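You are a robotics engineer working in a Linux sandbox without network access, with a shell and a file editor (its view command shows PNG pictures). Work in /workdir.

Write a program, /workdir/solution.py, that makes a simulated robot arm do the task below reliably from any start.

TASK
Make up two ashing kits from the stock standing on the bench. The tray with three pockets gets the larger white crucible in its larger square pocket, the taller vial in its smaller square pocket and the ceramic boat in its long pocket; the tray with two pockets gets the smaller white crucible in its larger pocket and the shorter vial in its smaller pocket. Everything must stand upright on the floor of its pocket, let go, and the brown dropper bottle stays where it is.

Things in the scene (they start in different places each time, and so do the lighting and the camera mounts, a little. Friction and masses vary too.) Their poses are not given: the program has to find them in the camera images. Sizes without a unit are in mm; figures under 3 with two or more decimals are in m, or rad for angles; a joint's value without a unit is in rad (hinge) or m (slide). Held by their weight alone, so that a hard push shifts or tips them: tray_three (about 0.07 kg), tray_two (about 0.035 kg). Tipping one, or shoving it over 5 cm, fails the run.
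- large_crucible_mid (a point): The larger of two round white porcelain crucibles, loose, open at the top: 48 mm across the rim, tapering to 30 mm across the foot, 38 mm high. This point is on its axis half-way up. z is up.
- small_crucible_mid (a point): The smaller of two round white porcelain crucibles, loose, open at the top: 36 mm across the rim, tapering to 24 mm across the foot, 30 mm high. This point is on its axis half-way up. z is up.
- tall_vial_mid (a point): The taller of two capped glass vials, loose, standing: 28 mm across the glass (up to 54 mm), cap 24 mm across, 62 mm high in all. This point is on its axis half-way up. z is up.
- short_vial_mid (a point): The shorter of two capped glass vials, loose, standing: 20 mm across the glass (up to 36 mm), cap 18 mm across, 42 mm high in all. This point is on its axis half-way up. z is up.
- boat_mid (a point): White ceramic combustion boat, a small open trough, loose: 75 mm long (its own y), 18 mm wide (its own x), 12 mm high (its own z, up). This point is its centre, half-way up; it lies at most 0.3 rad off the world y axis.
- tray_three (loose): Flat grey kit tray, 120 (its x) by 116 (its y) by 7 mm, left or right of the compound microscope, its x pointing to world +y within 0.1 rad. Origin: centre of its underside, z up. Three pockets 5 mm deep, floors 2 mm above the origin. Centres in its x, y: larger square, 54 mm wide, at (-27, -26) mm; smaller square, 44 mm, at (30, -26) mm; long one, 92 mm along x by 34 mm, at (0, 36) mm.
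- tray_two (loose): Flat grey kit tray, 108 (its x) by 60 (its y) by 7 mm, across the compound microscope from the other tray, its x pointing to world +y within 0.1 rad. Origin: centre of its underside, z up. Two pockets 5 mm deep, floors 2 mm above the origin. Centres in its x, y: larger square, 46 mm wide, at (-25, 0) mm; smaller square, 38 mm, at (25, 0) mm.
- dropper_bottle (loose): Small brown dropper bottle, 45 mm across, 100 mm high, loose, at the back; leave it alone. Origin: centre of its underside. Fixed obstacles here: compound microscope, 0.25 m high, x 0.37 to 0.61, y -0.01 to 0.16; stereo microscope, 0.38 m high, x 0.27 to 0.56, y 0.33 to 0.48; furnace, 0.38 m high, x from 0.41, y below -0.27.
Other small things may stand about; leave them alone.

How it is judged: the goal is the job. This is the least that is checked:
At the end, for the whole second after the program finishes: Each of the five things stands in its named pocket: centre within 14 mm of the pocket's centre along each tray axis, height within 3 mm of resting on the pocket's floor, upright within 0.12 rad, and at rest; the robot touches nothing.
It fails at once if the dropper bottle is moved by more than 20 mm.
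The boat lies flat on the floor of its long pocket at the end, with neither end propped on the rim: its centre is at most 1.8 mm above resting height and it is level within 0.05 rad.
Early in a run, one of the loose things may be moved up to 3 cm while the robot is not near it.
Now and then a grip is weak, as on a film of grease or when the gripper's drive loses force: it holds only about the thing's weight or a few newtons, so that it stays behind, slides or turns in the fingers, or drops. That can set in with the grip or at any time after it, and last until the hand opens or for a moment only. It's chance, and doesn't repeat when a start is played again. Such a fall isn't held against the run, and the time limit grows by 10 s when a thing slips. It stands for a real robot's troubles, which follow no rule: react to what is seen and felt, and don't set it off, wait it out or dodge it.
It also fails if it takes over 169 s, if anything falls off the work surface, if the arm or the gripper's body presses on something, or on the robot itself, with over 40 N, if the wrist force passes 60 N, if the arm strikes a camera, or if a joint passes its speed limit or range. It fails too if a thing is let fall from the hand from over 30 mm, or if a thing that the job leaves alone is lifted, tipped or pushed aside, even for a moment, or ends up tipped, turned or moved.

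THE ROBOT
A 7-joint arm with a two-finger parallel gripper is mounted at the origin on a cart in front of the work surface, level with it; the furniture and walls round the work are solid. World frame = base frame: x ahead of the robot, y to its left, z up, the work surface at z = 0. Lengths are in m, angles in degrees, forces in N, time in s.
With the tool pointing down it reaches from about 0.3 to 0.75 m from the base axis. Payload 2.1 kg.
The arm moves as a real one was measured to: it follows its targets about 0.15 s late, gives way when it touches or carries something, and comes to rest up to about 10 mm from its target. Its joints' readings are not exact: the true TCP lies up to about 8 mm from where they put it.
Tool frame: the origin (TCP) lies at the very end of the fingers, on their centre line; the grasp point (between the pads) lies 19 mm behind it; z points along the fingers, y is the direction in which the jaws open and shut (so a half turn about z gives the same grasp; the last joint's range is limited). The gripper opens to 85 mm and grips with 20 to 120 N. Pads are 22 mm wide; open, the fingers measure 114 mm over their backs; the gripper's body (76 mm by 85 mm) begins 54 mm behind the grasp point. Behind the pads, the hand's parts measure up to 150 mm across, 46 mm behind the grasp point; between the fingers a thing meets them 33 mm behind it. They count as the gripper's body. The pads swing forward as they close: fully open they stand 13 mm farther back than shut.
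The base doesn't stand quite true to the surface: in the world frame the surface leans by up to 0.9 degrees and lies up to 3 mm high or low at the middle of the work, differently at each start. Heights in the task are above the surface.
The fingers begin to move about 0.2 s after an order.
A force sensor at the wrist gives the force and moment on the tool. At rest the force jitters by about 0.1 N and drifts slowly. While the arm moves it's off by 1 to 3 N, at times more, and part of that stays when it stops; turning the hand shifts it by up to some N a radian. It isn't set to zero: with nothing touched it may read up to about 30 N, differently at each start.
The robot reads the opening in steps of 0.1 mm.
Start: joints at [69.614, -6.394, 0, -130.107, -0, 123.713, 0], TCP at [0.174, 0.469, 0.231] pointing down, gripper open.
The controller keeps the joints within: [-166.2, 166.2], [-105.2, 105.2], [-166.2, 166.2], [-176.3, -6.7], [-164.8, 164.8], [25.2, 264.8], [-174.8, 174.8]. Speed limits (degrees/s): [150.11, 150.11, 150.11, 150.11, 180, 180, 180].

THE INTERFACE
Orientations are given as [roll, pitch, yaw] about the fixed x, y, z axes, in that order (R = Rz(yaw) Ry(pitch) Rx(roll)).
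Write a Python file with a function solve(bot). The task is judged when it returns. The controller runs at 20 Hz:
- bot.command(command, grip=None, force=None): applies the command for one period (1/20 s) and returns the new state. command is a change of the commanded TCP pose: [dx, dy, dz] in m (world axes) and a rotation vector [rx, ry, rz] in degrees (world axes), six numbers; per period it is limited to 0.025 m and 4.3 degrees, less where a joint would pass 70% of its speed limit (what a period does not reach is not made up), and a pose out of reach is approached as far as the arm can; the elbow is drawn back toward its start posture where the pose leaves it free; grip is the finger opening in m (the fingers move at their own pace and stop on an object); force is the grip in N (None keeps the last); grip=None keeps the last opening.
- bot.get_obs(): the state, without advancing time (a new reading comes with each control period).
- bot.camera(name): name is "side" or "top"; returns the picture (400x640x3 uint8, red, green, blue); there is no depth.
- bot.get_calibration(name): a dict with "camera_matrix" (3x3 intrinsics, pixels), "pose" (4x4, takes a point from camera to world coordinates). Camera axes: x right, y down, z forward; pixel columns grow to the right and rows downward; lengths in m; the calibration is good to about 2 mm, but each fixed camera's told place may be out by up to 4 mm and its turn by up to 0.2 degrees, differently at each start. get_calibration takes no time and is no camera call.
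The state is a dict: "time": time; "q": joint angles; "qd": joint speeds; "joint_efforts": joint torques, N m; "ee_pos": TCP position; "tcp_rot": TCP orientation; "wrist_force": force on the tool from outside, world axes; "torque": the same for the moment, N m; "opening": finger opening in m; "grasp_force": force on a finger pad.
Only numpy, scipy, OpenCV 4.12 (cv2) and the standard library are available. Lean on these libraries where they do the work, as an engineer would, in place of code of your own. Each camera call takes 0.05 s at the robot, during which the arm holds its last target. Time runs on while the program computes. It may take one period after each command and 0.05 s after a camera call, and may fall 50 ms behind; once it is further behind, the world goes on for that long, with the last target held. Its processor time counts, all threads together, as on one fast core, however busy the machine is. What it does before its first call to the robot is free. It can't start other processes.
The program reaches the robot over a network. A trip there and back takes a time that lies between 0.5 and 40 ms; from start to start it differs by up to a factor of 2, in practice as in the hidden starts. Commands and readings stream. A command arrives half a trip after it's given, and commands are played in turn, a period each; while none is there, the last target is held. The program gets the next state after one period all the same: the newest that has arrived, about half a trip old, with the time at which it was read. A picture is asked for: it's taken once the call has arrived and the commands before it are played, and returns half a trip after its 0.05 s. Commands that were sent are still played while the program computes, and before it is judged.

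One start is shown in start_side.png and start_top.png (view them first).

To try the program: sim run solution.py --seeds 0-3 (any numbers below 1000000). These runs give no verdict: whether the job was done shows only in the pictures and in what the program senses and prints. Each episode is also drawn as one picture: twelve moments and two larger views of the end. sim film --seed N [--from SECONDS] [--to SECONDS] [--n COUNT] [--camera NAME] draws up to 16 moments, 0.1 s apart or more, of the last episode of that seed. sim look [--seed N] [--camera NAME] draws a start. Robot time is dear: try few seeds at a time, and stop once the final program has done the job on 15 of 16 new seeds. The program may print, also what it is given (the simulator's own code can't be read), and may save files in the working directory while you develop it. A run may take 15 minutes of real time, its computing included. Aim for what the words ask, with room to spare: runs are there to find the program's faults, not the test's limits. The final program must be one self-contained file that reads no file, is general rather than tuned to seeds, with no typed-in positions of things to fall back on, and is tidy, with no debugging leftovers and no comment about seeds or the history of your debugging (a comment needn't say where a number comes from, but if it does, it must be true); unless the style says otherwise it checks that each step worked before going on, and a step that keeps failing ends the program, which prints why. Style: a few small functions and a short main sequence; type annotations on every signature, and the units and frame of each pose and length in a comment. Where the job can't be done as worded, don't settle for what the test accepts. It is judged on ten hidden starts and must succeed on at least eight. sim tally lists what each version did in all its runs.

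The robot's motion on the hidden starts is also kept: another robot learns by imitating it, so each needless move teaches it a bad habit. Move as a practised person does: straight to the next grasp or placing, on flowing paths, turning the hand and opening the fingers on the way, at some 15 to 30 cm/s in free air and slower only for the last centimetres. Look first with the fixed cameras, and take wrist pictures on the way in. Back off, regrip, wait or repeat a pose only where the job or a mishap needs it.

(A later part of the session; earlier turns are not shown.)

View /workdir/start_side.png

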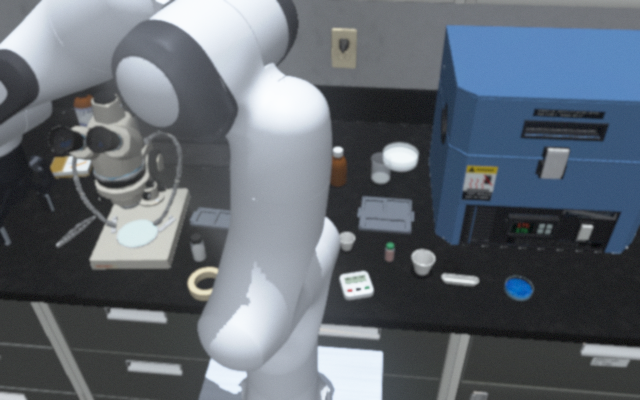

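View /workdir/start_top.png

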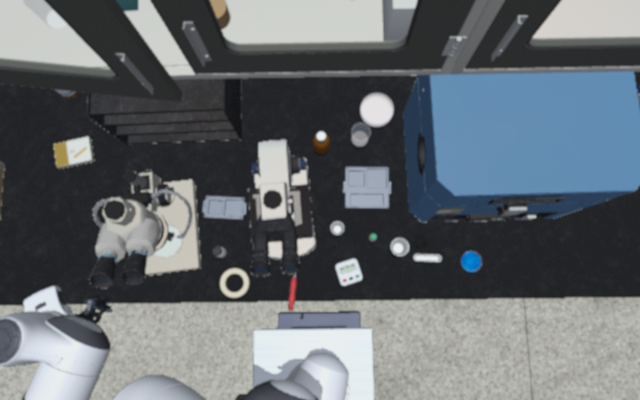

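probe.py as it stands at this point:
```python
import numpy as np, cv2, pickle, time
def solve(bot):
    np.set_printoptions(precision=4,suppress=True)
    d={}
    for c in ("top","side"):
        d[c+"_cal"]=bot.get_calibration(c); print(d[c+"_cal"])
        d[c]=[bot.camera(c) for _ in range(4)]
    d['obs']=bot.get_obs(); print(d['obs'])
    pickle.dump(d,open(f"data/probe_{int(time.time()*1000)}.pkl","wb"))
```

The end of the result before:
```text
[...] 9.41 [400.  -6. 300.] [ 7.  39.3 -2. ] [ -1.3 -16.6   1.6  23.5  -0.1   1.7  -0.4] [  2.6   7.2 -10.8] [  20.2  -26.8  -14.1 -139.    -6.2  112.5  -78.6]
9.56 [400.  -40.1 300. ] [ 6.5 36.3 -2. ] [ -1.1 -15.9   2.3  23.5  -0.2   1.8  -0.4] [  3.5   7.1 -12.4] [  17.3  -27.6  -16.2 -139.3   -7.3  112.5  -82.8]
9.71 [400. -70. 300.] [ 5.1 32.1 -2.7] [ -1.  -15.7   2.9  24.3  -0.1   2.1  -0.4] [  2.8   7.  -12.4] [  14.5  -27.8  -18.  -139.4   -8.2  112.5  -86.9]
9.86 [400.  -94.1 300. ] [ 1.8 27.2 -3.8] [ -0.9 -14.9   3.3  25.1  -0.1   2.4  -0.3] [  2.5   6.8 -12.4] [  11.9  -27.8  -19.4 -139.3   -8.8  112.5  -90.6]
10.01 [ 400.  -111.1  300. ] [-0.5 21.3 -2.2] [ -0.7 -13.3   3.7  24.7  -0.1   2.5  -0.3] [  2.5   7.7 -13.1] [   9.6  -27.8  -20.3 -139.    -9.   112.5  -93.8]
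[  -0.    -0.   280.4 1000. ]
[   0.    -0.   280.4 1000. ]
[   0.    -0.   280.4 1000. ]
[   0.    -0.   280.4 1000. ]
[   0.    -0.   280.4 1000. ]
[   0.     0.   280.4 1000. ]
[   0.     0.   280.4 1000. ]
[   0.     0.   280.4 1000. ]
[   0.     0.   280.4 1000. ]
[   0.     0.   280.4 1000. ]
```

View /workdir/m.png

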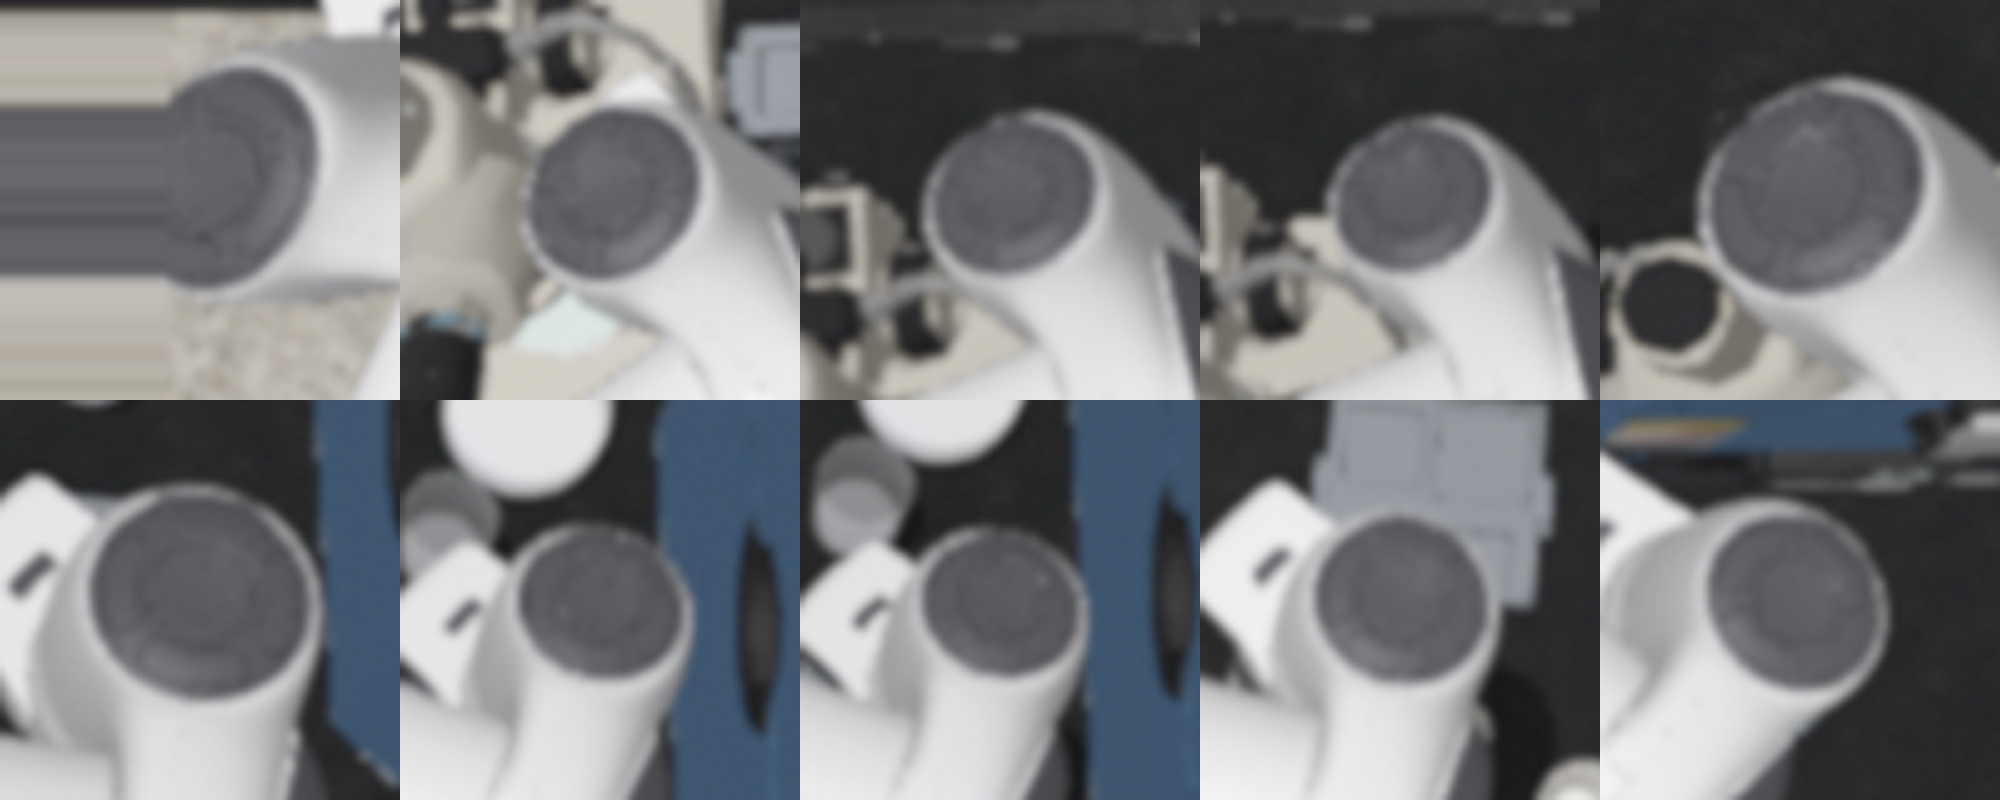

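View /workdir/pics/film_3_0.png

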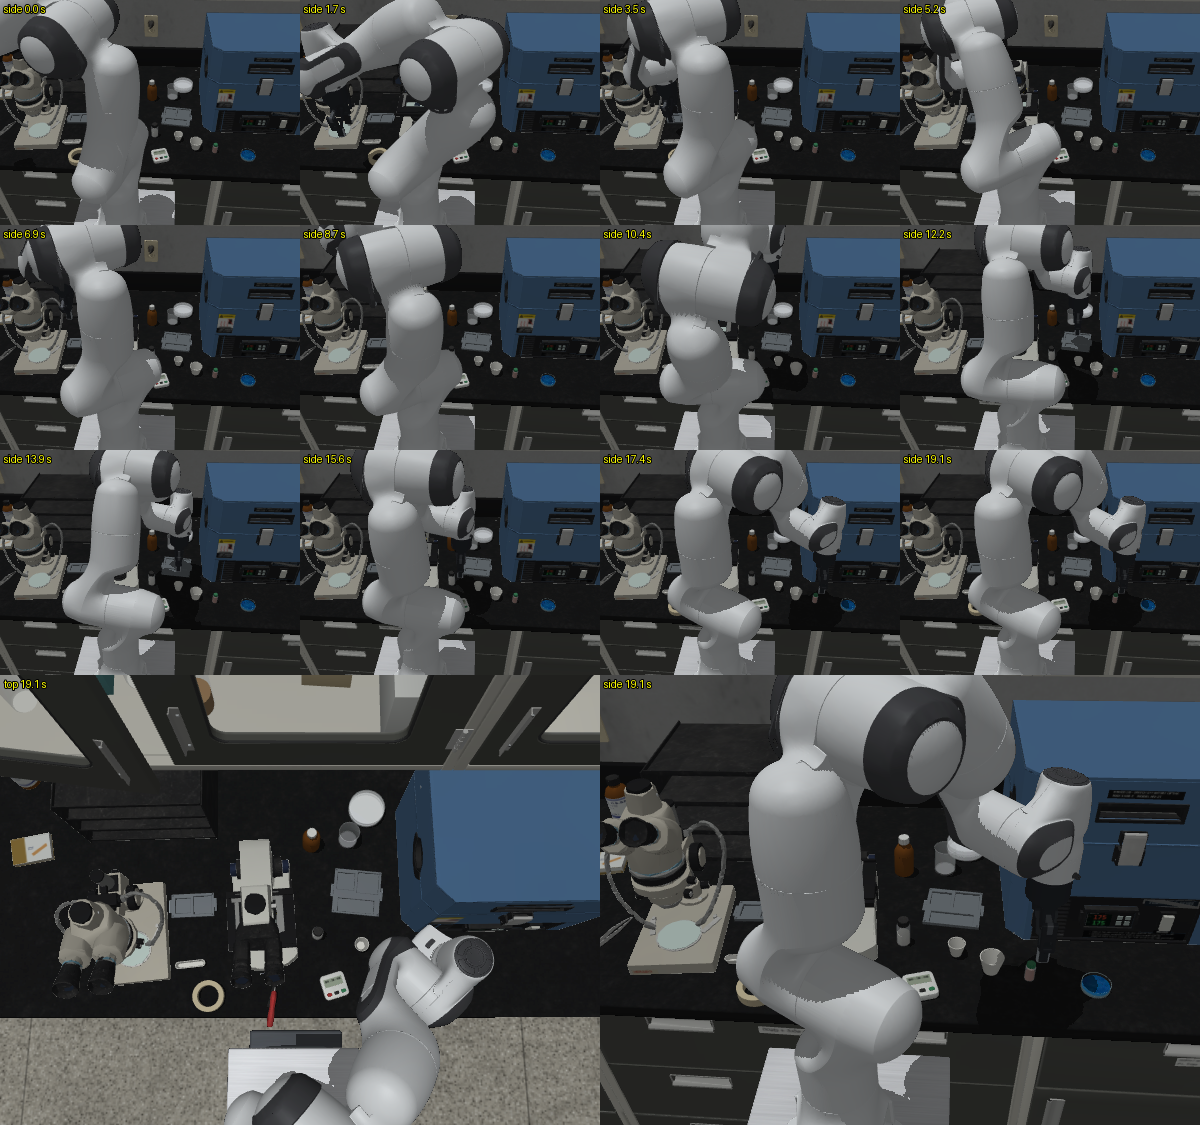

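```bash
cd /workdir; rm data/probe*; cat > probe.py <<'E'
import pickle, time
def solve(bot):
    d={'cal':{c:bot.get_calibration(c) for c in("top","side")}}
    for c in ("top","side"): d[c]=bot.camera(c)
    d['obs']=bot.get_obs(); n=f"data/probe_{time.time_ns()}.pkl"; print(n)
    pickle.dump(d,open(n,"wb"))
E
sim run probe.py --seeds 0-15 > out.txt; grep -E "^seed|probe" out.txt | paste - - | awk '{gsub(":","",$2); print "mv",$NF,"data/still_"$2".pkl"}' | sh; ls data | grep still | wc -l
python3 - <<'E'
import cv2,numpy as np,pickle
ims=[]
for s in (0,2,6,11):
    d=pickle.load(open(f'data/still_{s}.pkl','rb'))
    ims.append(cv2.resize(d['top'][160:290,325:465,::-1],None,fx=6,fy=6,interpolation=cv2.INTER_CUBIC))
cv2.imwrite('m.png',np.vstack([np.hstack(ims[:2]),np.hstack(ims[2:])]))
d=pickle.load(open('data/explore.pkl','rb'));o,t,s=d['shots'][-1]
cv2.imwrite('m2.png',np.hstack([cv2.resize(t[130:330,80:330,::-1],None,fx=4,fy=4,interpolation=cv2.INTER_CUBIC),cv2.resize(s[70:270,20:270,::-1],None,fx=4,fy=4,interpolation=cv2.INTER_CUBIC)]))
E
```

View /workdir/m.png

View /workdir/m2.png

```text
16
```

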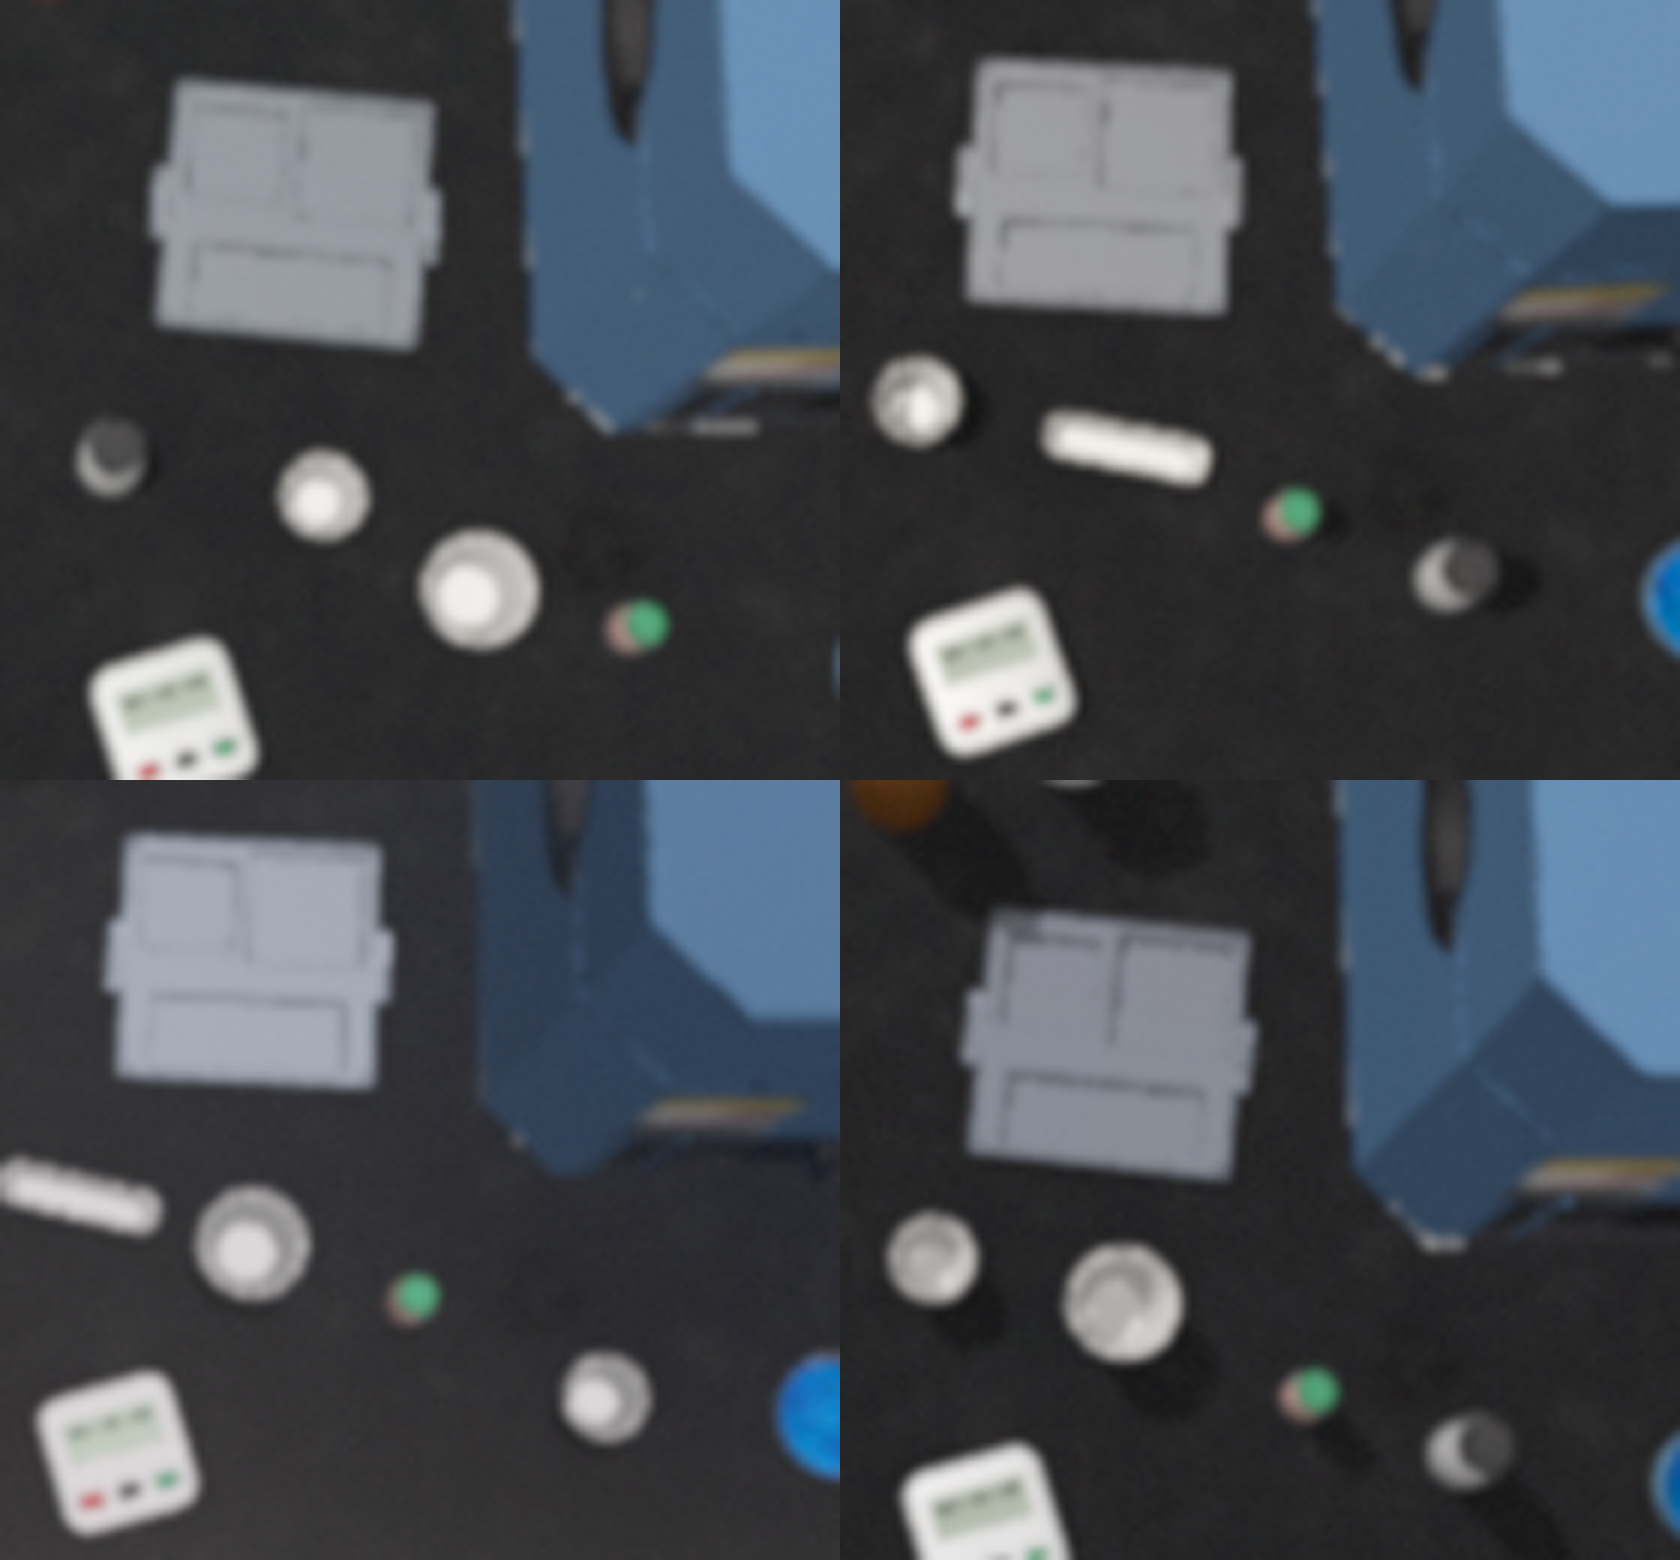

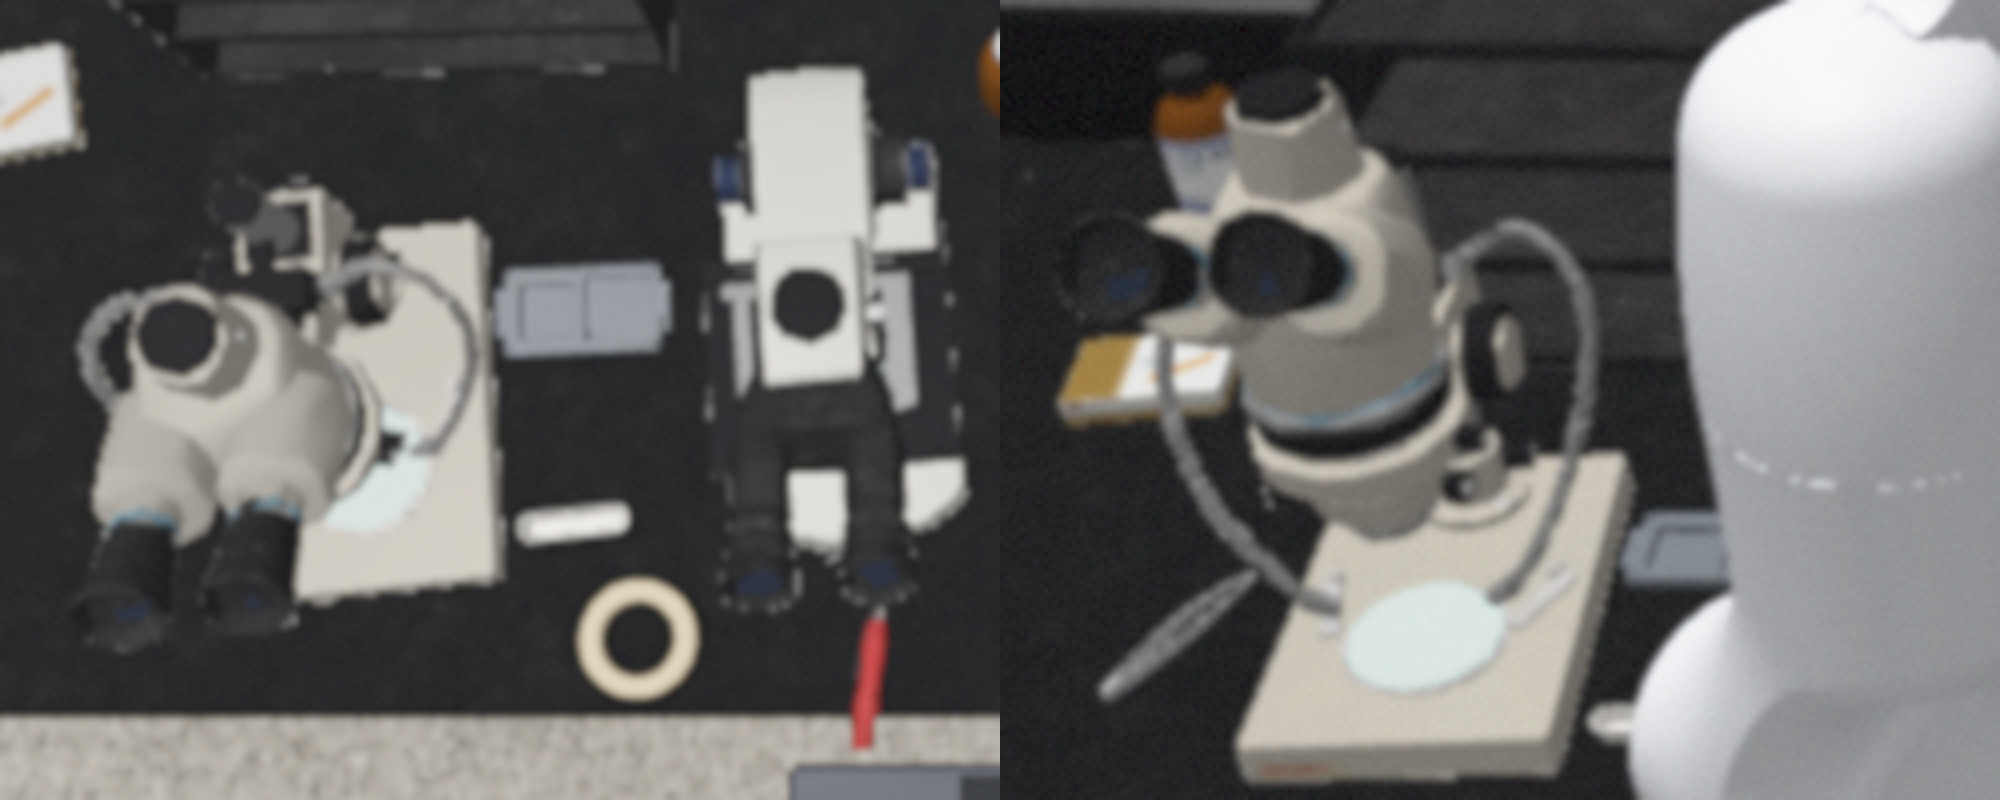

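```bash
cd /workdir; cat > util.py <<'E'
import numpy as np
def fk(q):
    a=[0,0,0,.0825,-.0825,0,.088];dd=[.333,0,.316,0,.384,0,0];al=np.radians([0,-90,90,90,-90,90,90]);T=np.eye(4);out=[]
    for i in range(7):
        t=np.radians(q[i]);ca,sa,c,s=np.cos(al[i]),np.sin(al[i]),np.cos(t),np.sin(t)
        T=T@np.array([[c,-s,0,a[i]],[s*ca,c*ca,-sa,-sa*dd[i]],[s*sa,c*sa,ca,ca*dd[i]],[0,0,0,1]]);out.append(T)
    return out
def ray(cal,u): return cal['pose'][:3,3],cal['pose'][:3,:3]@np.linalg.inv(cal['camera_matrix'])@[*u,1]
def onz(cal,u,z):
    o,d=ray(cal,u);return o+d*(z-o[2])/d[2]
def proj(cal,p):
    c=(np.asarray(p)-cal['pose'][:3,3])@cal['pose'][:3,:3]@cal['camera_matrix'].T;return c[...,:2]/c[...,2:]
E
python3 - <<'E'
from util import *
import pickle,cv2
np.set_printoptions(precision=3,suppress=True,linewidth=200)
d=pickle.load(open('data/explore.pkl','rb'));C=d['cal']
T=lambda u:(80+u[0]/4-.4,130+u[1]/4-.4);S=lambda u:(20+(u[0]-1000)/4-.4,70+u[1]/4-.4)
def tri(a,b):
    o1,d1=ray(C['top'],T(a));o2,d2=ray(C['side'],S(b));t=np.linalg.lstsq(np.c_[d1,-d2],o2-o1,rcond=None)[0];return o1+t[0]*d1,o2+t[1]*d2
print('eye R',tri((250,595),(1262,268)));print('eye L',tri((120,612),(1110,268)));print('port',tri((178,335),(1280,95)))
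print('neck',tri((375,265),(1510,228)),tri((470,350),(1590,330)));print('base',tri((495,578),(1560,735)),tri((475,222),(1620,455)))
for n,u,z in(('ceyeL',(758,580),.24),('ceyeR',(880,572),.24),('headL',(758,240),.23),('headR',(862,238),.23),('stageL',(706,300),.1),('stageR',(945,300),.1),('baseR',(965,480),.03),('knobL',(715,175),.06),('boat',(573,523),.01),('tray',(583,310),.007),('tape',(637,638),.02)):print(n,onz(C['top'],T(u),z))
for i in (1,2,3):
    F=fk(d['shots'][i][0]['q']);print('wrist',F[4][:3,3],'bulge',(F[4]@[0,.08,0,1])[:3],(F[4]@[0,.13,0,1])[:3],(F[4]@[0,.1,-.15,1])[:3])
for s in range(16):
    d=pickle.load(open(f'data/still_{s}.pkl','rb'))
    if s==0: ims=[]
    xs=np.arange(.70,.2,-.001);ys=np.arange(.40,-.45,-.001);P=np.stack([*np.meshgrid(xs,ys,indexing='ij'),np.zeros((len(xs),len(ys)))],-1)
    u=proj(d['cal']['top'],P).astype('f4');ims.append(cv2.remap(d['top'],u,None,cv2.INTER_CUBIC))
m=np.max(ims,0)[:,:,::-1].copy();m=cv2.resize(m,None,fx=2,fy=2)
for x in np.arange(.25,.7,.05):cv2.line(m,(0,int((.7-x)*2000)),(1700,int((.7-x)*2000)),(0,120,0));cv2.putText(m,f'{x:.2f}',(0,int((.7-x)*2000)),0,.5,(0,0,255))
for y in np.arange(-.4,.4,.05):cv2.line(m,(int((.4-y)*2000),0),(int((.4-y)*2000),1000),(0,120,0));cv2.putText(m,f'{y:.2f}',(int((.4-y)*2000),15),0,.5,(0,0,255))
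cv2.imwrite('m.png',m)
E
```

View /workdir/m.png

```text
eye R (array([0.291, 0.355, 0.349]), array([0.289, 0.358, 0.35 ]))
eye L (array([0.282, 0.42 , 0.353]), array([0.281, 0.422, 0.354]))
port (array([0.426, 0.4  , 0.357]), array([0.425, 0.402, 0.358]))
neck (array([0.489, 0.335, 0.241]), array([0.489, 0.335, 0.241])) (array([0.444, 0.285, 0.208]), array([0.443, 0.285, 0.208]))
base (array([0.319, 0.307, 0.029]), array([0.32 , 0.303, 0.028])) (array([0.568, 0.334, 0.021]), array([0.567, 0.341, 0.022]))
ceyeL [0.304 0.105 0.24 ]
ceyeR [0.308 0.036 0.24 ]
headL [0.506 0.11  0.23 ]
headR [0.507 0.048 0.23 ]
stageL [0.496 0.159 0.1  ]
stageR [0.495 0.001 0.1  ]
baseR [ 0.384 -0.011  0.03 ]
knobL [0.591 0.16  0.06 ]
boat [0.357 0.26  0.01 ]
tray [0.508 0.259 0.007]
tape [0.279 0.211 0.02 ]
wrist [0.297 0.194 0.401] bulge [0.25  0.259 0.4  ] [0.221 0.299 0.4  ] [0.164 0.222 0.519]
wrist [0.399 0.211 0.358] bulge [0.366 0.284 0.357] [0.345 0.329 0.357] [0.276 0.267 0.478]
wrist [0.4   0.205 0.314] bulge [0.368 0.278 0.313] [0.348 0.324 0.313] [0.29  0.267 0.442]
```

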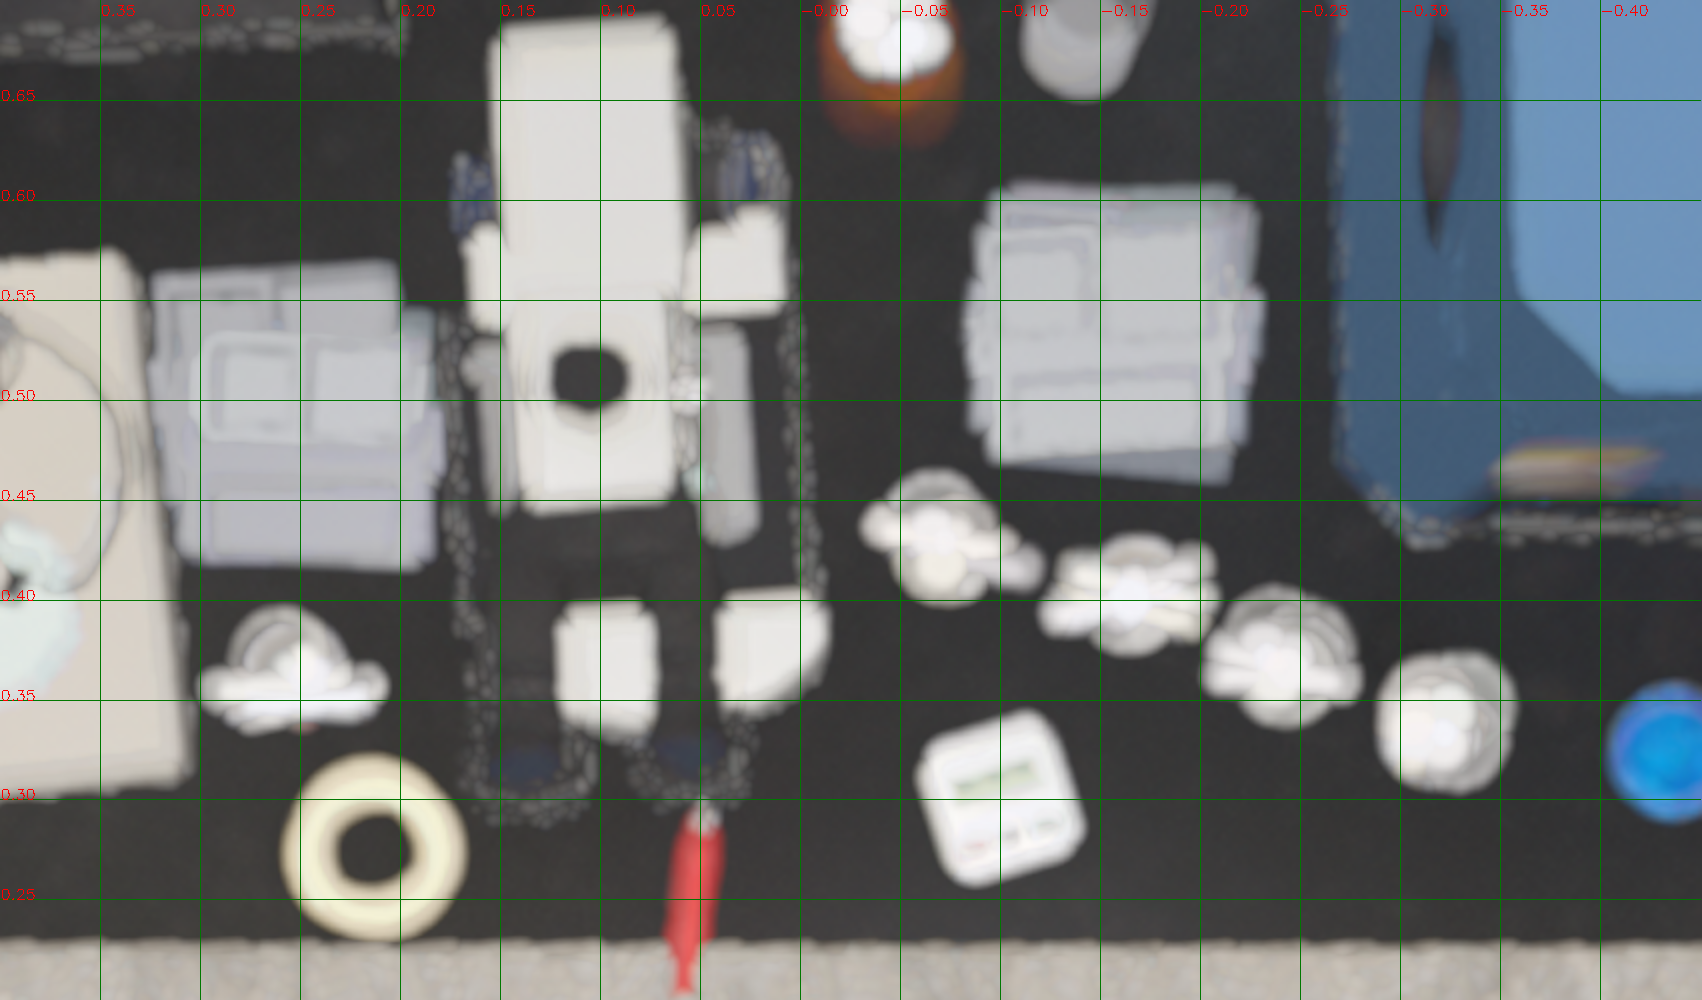

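```bash
cd /workdir; python3 - <<'E'
from util import *
import pickle,cv2
d=pickle.load(open('data/explore.pkl','rb'));C=d['cal']
ims=[]
for i in (3,7):
    im=cv2.resize(d['shots'][i][2][80:280,200:360,::-1],None,fx=5,fy=5,interpolation=cv2.INTER_CUBIC)
    im=((im/255.)**.6*255).astype('u1')
    for z in np.arange(.1,.28,.02):
        for u in((299.6,272.6),(269,274.6)):
            p=(proj(C['side'],onz(C['top'],u,z))-[200,80]+.4)*5;cv2.circle(im,p.astype(int),3,(0,0,255),-1);cv2.putText(im,f'{z:.2f}',p.astype(int)+[5,0],0,.4,(0,160,0))
    ims.append(im)
cv2.imwrite('m.png',np.hstack(ims))
E
```

View /workdir/m.png

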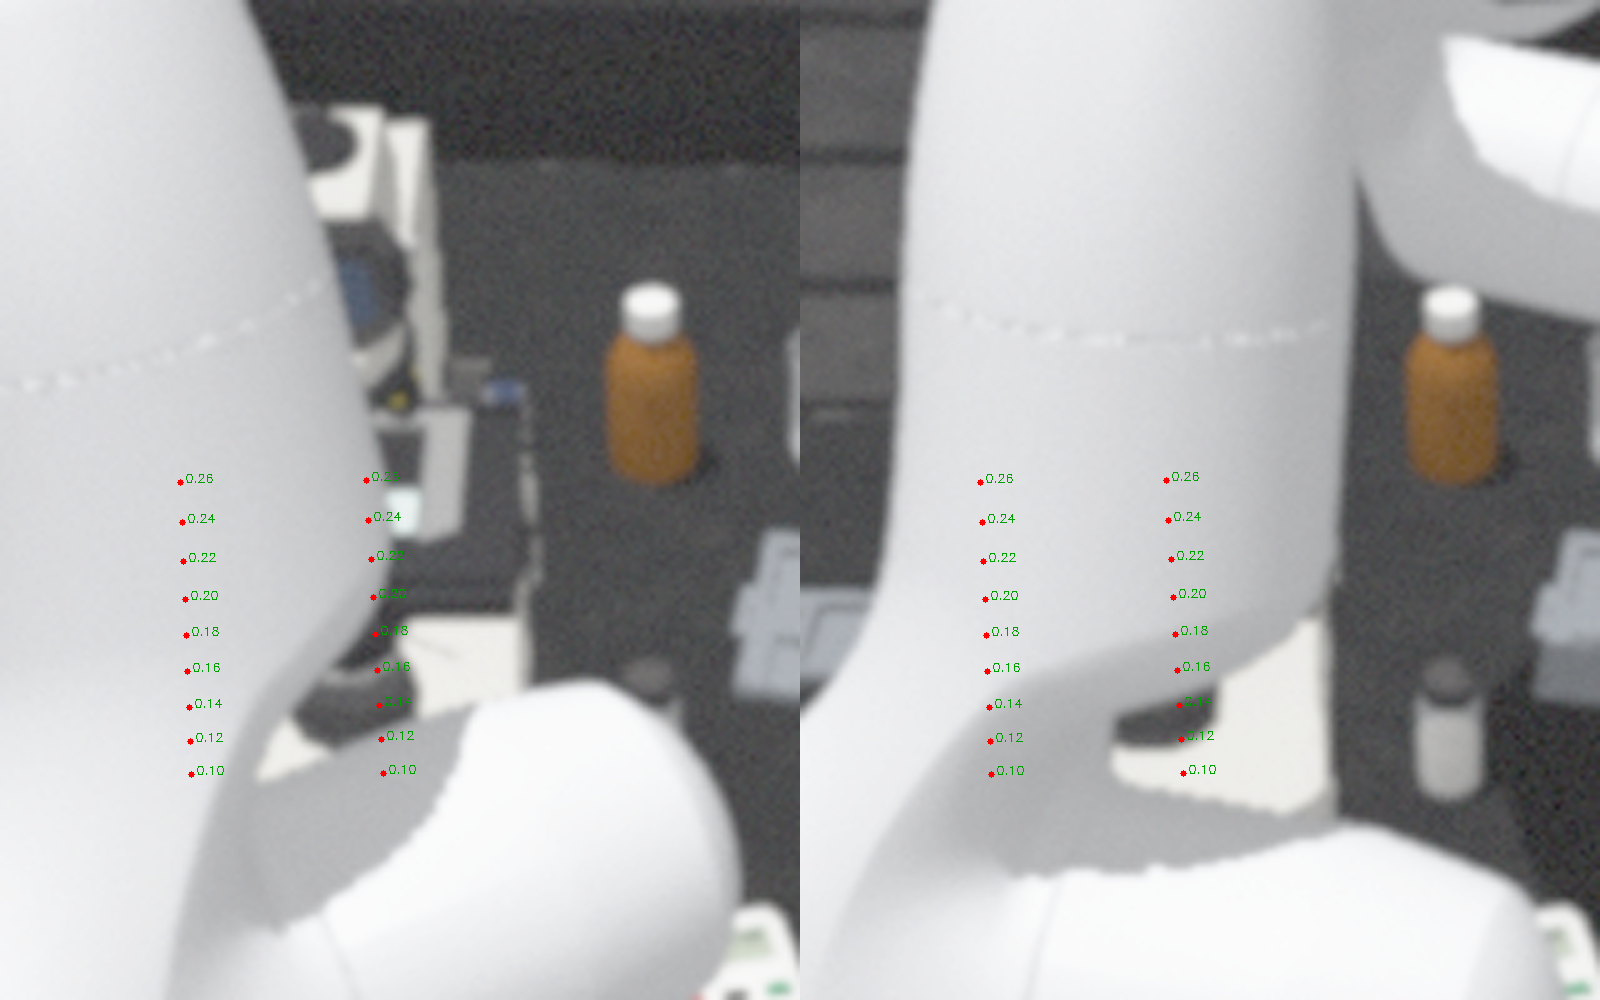

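```bash
cd /workdir; python3 - <<'E'
from util import *
import pickle,cv2
np.set_printoptions(precision=3,suppress=True,linewidth=200)
d=pickle.load(open('data/explore.pkl','rb'));C=d['cal']
T=lambda u:(80+u[0]/4-.4,130+u[1]/4-.4);S=lambda u:(200+u[0]/5-.4,80+u[1]/5-.4)
def tri(a,b):
    o1,d1=ray(C['top'],T(a));o2,d2=ray(C['side'],S(b));t=np.linalg.lstsq(np.c_[d1,-d2],o2-o1,rcond=None)[0];return o1+t[0]*d1,o2+t[1]*d2
print('eyeR',tri((880,572),(352,288)));print('port',tri((808,305),(315,145)));print('head back R',tri((858,240),(383,108)));print('head front R',tri((865,378),(365,218)));print('arm back',tri((862,70),(428,122)))
print('stage',tri((945,300),(522,390)),tri((915,408),(462,532)))
for c,y,o in d['log'][140:185:2]: print(round(o['time'],2),np.array(o['ee_pos']),np.array(o['wrist_force']))
E
sim film --seed 0 --from 8.4 --to 10 --n 4 --camera side
```

```text
eyeR (array([0.301, 0.03 , 0.349]), array([0.301, 0.031, 0.349]))
port (array([0.449, 0.072, 0.316]), array([0.449, 0.071, 0.316]))
head back R (array([0.486, 0.045, 0.311]), array([0.486, 0.049, 0.311]))
head front R (array([0.409, 0.041, 0.308]), array([0.408, 0.046, 0.309]))
arm back (array([0.611, 0.049, 0.23 ]), array([0.611, 0.053, 0.23 ]))
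stage (array([ 0.48 , -0.   ,  0.176]), array([ 0.48 , -0.001,  0.176])) (array([0.416, 0.019, 0.147]), array([0.416, 0.019, 0.147]))
7.53 [0.403 0.25  0.297] [  2.848   7.634 -11.533]
7.63 [0.402 0.25  0.298] [  3.099   7.529 -12.661]
7.73 [0.402 0.249 0.298] [  3.052   7.497 -12.077]
7.83 [0.402 0.249 0.298] [  3.089   7.514 -12.375]
7.93 [0.402 0.249 0.298] [  3.157   7.559 -12.307]
8.16 [0.402 0.25  0.298] [  3.087   7.507 -12.295]
8.26 [0.401 0.249 0.298] [  3.19    7.65  -12.209]
8.36 [0.402 0.247 0.298] [  2.48    7.272 -12.031]
8.46 [0.404 0.24  0.297] [  2.457   8.331 -11.842]
8.56 [0.406 0.228 0.296] [  3.032   7.671 -12.297]
8.66 [0.407 0.212 0.296] [  3.289   6.573 -13.14 ]
8.76 [0.408 0.192 0.297] [  4.445   8.18  -12.08 ]
8.86 [0.408 0.171 0.297] [  2.416   7.729 -13.353]
8.96 [0.408 0.148 0.298] [  2.618   6.744 -12.299]
9.06 [0.408 0.123 0.298] [  2.14    7.001 -11.888]
9.16 [0.408 0.098 0.298] [  3.43    7.508 -11.934]
9.26 [0.407 0.072 0.298] [  3.361   7.337 -12.071]
9.36 [0.407 0.046 0.298] [  3.184   7.851 -11.988]
9.46 [0.407 0.021 0.298] [  2.887   6.834 -11.576]
9.56 [ 0.407 -0.004  0.298] [  3.507   7.082 -12.398]
9.66 [ 0.406 -0.027  0.298] [  3.998   6.45  -11.405]
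9.76 [ 0.404 -0.048  0.297] [  3.554   7.114 -12.192]
9.86 [ 0.402 -0.067  0.296] [  2.526   6.765 -12.402]
picture: /workdir/pics/part_0_0.png
```

```bash
cd /workdir; cat > clear.py <<'E'
from util import *
from scipy.spatial.transform import Rotation as R
def rot(yaw,lean): return (R.from_euler('z',yaw-90,degrees=True)*R.from_euler('x',lean,degrees=True)*R.from_euler('xz',[180,90],degrees=True)).as_matrix()
def spheres(p,M):
    z=M[:,2];o7=p-.2804*z;S=np.array([0,0,.333]);w=o7.copy();x6=np.r_[p[:2],0]/np.hypot(*p[:2])
    for _ in range(4):
        x6=x6-z*(x6@z);x6/=np.linalg.norm(x6);w=o7-.088*x6
        d=w-S;L=np.linalg.norm(d);u=d/L;n=np.cross([0,0,1],u);n/=np.linalg.norm(n);v=np.cross(u,n)
        a=np.arccos(np.clip((.3928**2+L*L-.3266**2)/(2*.3928*L),-1,1))-np.radians(12.1)
        f=u*np.cos(a)-v*np.sin(a);x6=f
    l=np.cross(f,z);l/=np.linalg.norm(l)
    if l@n<0:l=-l
    pr=(M[:,0]+M[:,1])/2**.5
    out=[(w+.08*l,.052,'bulge'),(w+.085*l-.06*f,.04,'b2'),(w+.08*l-.13*f,.035,'b3'),(w+.03*l-.22*f,.06,'fore'),(w,.056,'l6'),((w+o7)/2,.05,'l6b'),(o7-.04*z,.044,'cap'),(o7+.03*z,.046,'l6c'),(o7+.08*z,.045,'l7'),(o7+.08*z+.057*pr,.033,'prot'),(p-.14*z,.042,'body'),(p-.10*z,.042,'body')]
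    out+=[(p-.07*z+s*.047*M[:,1],.022,'knuck') for s in(-1,1)]+[(p-.025*z+s*.035*M[:,1],.013,'fing') for s in(-1,1)]
    return out
BOX={'comp':([.37,-.01,0],[.61,.16,.25]),'stereo':([.27,.33,0],[.56,.48,.38]),'furn':([.41,-.8,0],[.9,-.27,.38])}
VIS={'head':([.41,.04,0],[.49,.11,.315])}
CAPS={'eyeR':([.305,.03,.345],[.40,.045,.285],.02),'eyeL':([.30,.092,.345],[.40,.095,.285],.02),'goose':([.489,.335,.241],[.444,.285,.208],.005),'goose2':([.444,.285,.208],[.40,.31,.11],.005)}
def clear(p,yaw,lean,vis):
    best=(9,)
    for c,r,n in spheres(np.array(p),rot(yaw,lean)):
        for k,(a,b) in {**BOX,**(VIS if vis else{})}.items():
            q=np.maximum(np.array(a)-c,c-np.array(b));best=min(best,(np.linalg.norm(np.maximum(q,0))+min(q.max(),0)-r,n,k))
        for k,(a,b,rr) in (CAPS.items() if vis else ()):
            a,b=np.array(a),np.array(b);t=np.clip((c-a)@(b-a)/((b-a)@(b-a)),0,1);best=min(best,(np.linalg.norm(c-a-t*(b-a))-r-rr,n,k))
    return best
if __name__=='__main__':
  P={'test':(.48,.245,.03),'L':(.36,.255,.01),'A':(.43,-.065,.01),'B':(.40,-.165,.01),'C':(.37,-.24,.01),'D':(.34,-.32,.01),'Ltall':(.52,.29,.025),'Llarge':(.52,.23,.02),'Lboat':(.455,.255,.008),'Lsm':(.505,.225,.015),'Lshort':(.505,.28,.015),'Rtall':(.56,-.125,.025),'Rlarge':(.56,-.185,.02),'Rboat':(.5,-.155,.008),'Rsm':(.53,-.18,.015)}
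  for n,p in P.items():
    for vis in(0,1):
        print(f'{n:7}',vis,*['%4.0f %-13s'%(c[0]*1000,c[1]+'/'+c[2]) for c in[clear(p,90,l,vis) for l in(-4,0,4,8,12,16)]])
E
python3 clear.py
```

```text
test    0  -10 bulge/stereo     2 bulge/stereo     9 l6/comp          1 l6/comp         -5 l6/comp        -20 l6c/comp     
test    1  -10 bulge/stereo     2 bulge/stereo     9 l6/comp          1 l6/comp         -5 l6/comp        -20 l6c/comp     
L       0  -12 prot/stereo      2 prot/stereo     16 prot/stereo     15 l6c/comp        -2 l6c/comp       -18 l6c/comp     
L       1  -12 prot/stereo      2 prot/stereo      4 prot/goose2      9 prot/goose2     -2 l6c/comp       -18 l6c/comp     
A       0  -32 prot/comp      -18 prot/comp       -5 bulge/comp       0 bulge/comp       5 bulge/comp      13 bulge/comp   
A       1  -42 bulge/eyeR     -53 b2/eyeR        -51 b2/eyeR        -34 b2/eyeR        -16 b2/eyeR          2 b2/eyeR      
B       0    5 bulge/comp      14 bulge/comp      28 bulge/comp      17 cap/furn        -4 cap/furn       -25 cap/furn     
B       1   -2 b2/eyeR          8 b2/eyeR         23 b2/eyeR         17 cap/furn        -4 cap/furn       -25 cap/furn     
C       0   12 body/furn        4 l6c/furn        -4 l6c/furn        -6 l6c/furn        -7 knuck/furn     -19 prot/furn    
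C       1   12 body/furn        4 l6c/furn        -4 l6c/furn        -6 l6c/furn        -7 knuck/furn     -19 prot/furn    
D       0   -3 prot/furn       -3 prot/furn       -3 prot/furn       -3 prot/furn       -3 prot/furn       -3 prot/furn    
D       1   -3 prot/furn       -3 prot/furn       -3 prot/furn       -3 prot/furn       -3 prot/furn       -3 prot/furn    
Ltall   0  -52 bulge/stereo   -39 bulge/stereo   -27 bulge/stereo   -15 bulge/stereo    -4 bulge/stereo    -3 l6/comp      
Ltall   1  -52 bulge/stereo   -39 bulge/stereo   -27 bulge/stereo   -15 bulge/stereo    -4 bulge/stereo    -3 l6/comp      
Llarge  0   -2 bulge/stereo     5 l6/comp         -4 l6/comp        -11 l6/comp        -23 l6c/comp       -35 l6c/comp     
Llarge  1   -2 bulge/stereo     5 l6/comp         -4 l6/comp        -11 l6/comp        -23 l6c/comp       -35 l6c/comp     
Lboat   0  -15 bulge/stereo    -4 bulge/stereo    -4 l6/comp        -14 l6/comp        -24 l6/comp        -31 l6/comp      
Lboat   1  -31 l7/goose       -18 l7/goose        -5 l7/goose       -14 l6/comp        -24 l6/comp        -31 l6/comp      
Lsm     0    4 bulge/stereo    -2 l6/comp        -10 l6/comp        -16 l6/comp        -30 l6c/comp       -40 l6c/comp     
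Lsm     1    4 bulge/stereo    -2 l6/comp        -10 l6/comp        -16 l6/comp        -30 l6c/comp       -40 l6c/comp     
Lshort  0  -42 bulge/stereo   -29 bulge/stereo   -18 bulge/stereo    -6 bulge/stereo    -5 l6/comp        -15 l6/comp      
Lshort  1  -42 bulge/stereo   -29 bulge/stereo   -18 bulge/stereo    -6 bulge/stereo    -5 l6/comp        -15 l6/comp      
Rtall   0   -4 bulge/comp       6 bulge/comp      18 bulge/comp      32 bulge/comp      34 cap/furn        13 cap/furn     
Rtall   1   -4 bulge/comp       6 bulge/comp      18 bulge/comp      32 bulge/comp      34 cap/furn        13 cap/furn     
Rlarge  0   19 bulge/comp      35 bulge/comp      19 cap/furn        -4 cap/furn       -26 cap/furn       -47 cap/furn     
Rlarge  1   19 bulge/comp      35 bulge/comp      19 cap/furn        -4 cap/furn       -26 cap/furn       -47 cap/furn     
Rboat   0  -10 bulge/comp       5 bulge/comp      21 bulge/comp      26 cap/furn         4 cap/furn       -17 cap/furn     
Rboat   1  -10 bulge/comp       5 bulge/comp      21 bulge/comp      26 cap/furn         4 cap/furn       -17 cap/furn     
Rsm     0   12 bulge/comp      28 bulge/comp      24 cap/furn         1 cap/furn       -21 cap/furn       -42 cap/furn     
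Rsm     1   12 bulge/comp      28 bulge/comp      24 cap/furn         1 cap/furn       -21 cap/furn       -42 cap/furn
```

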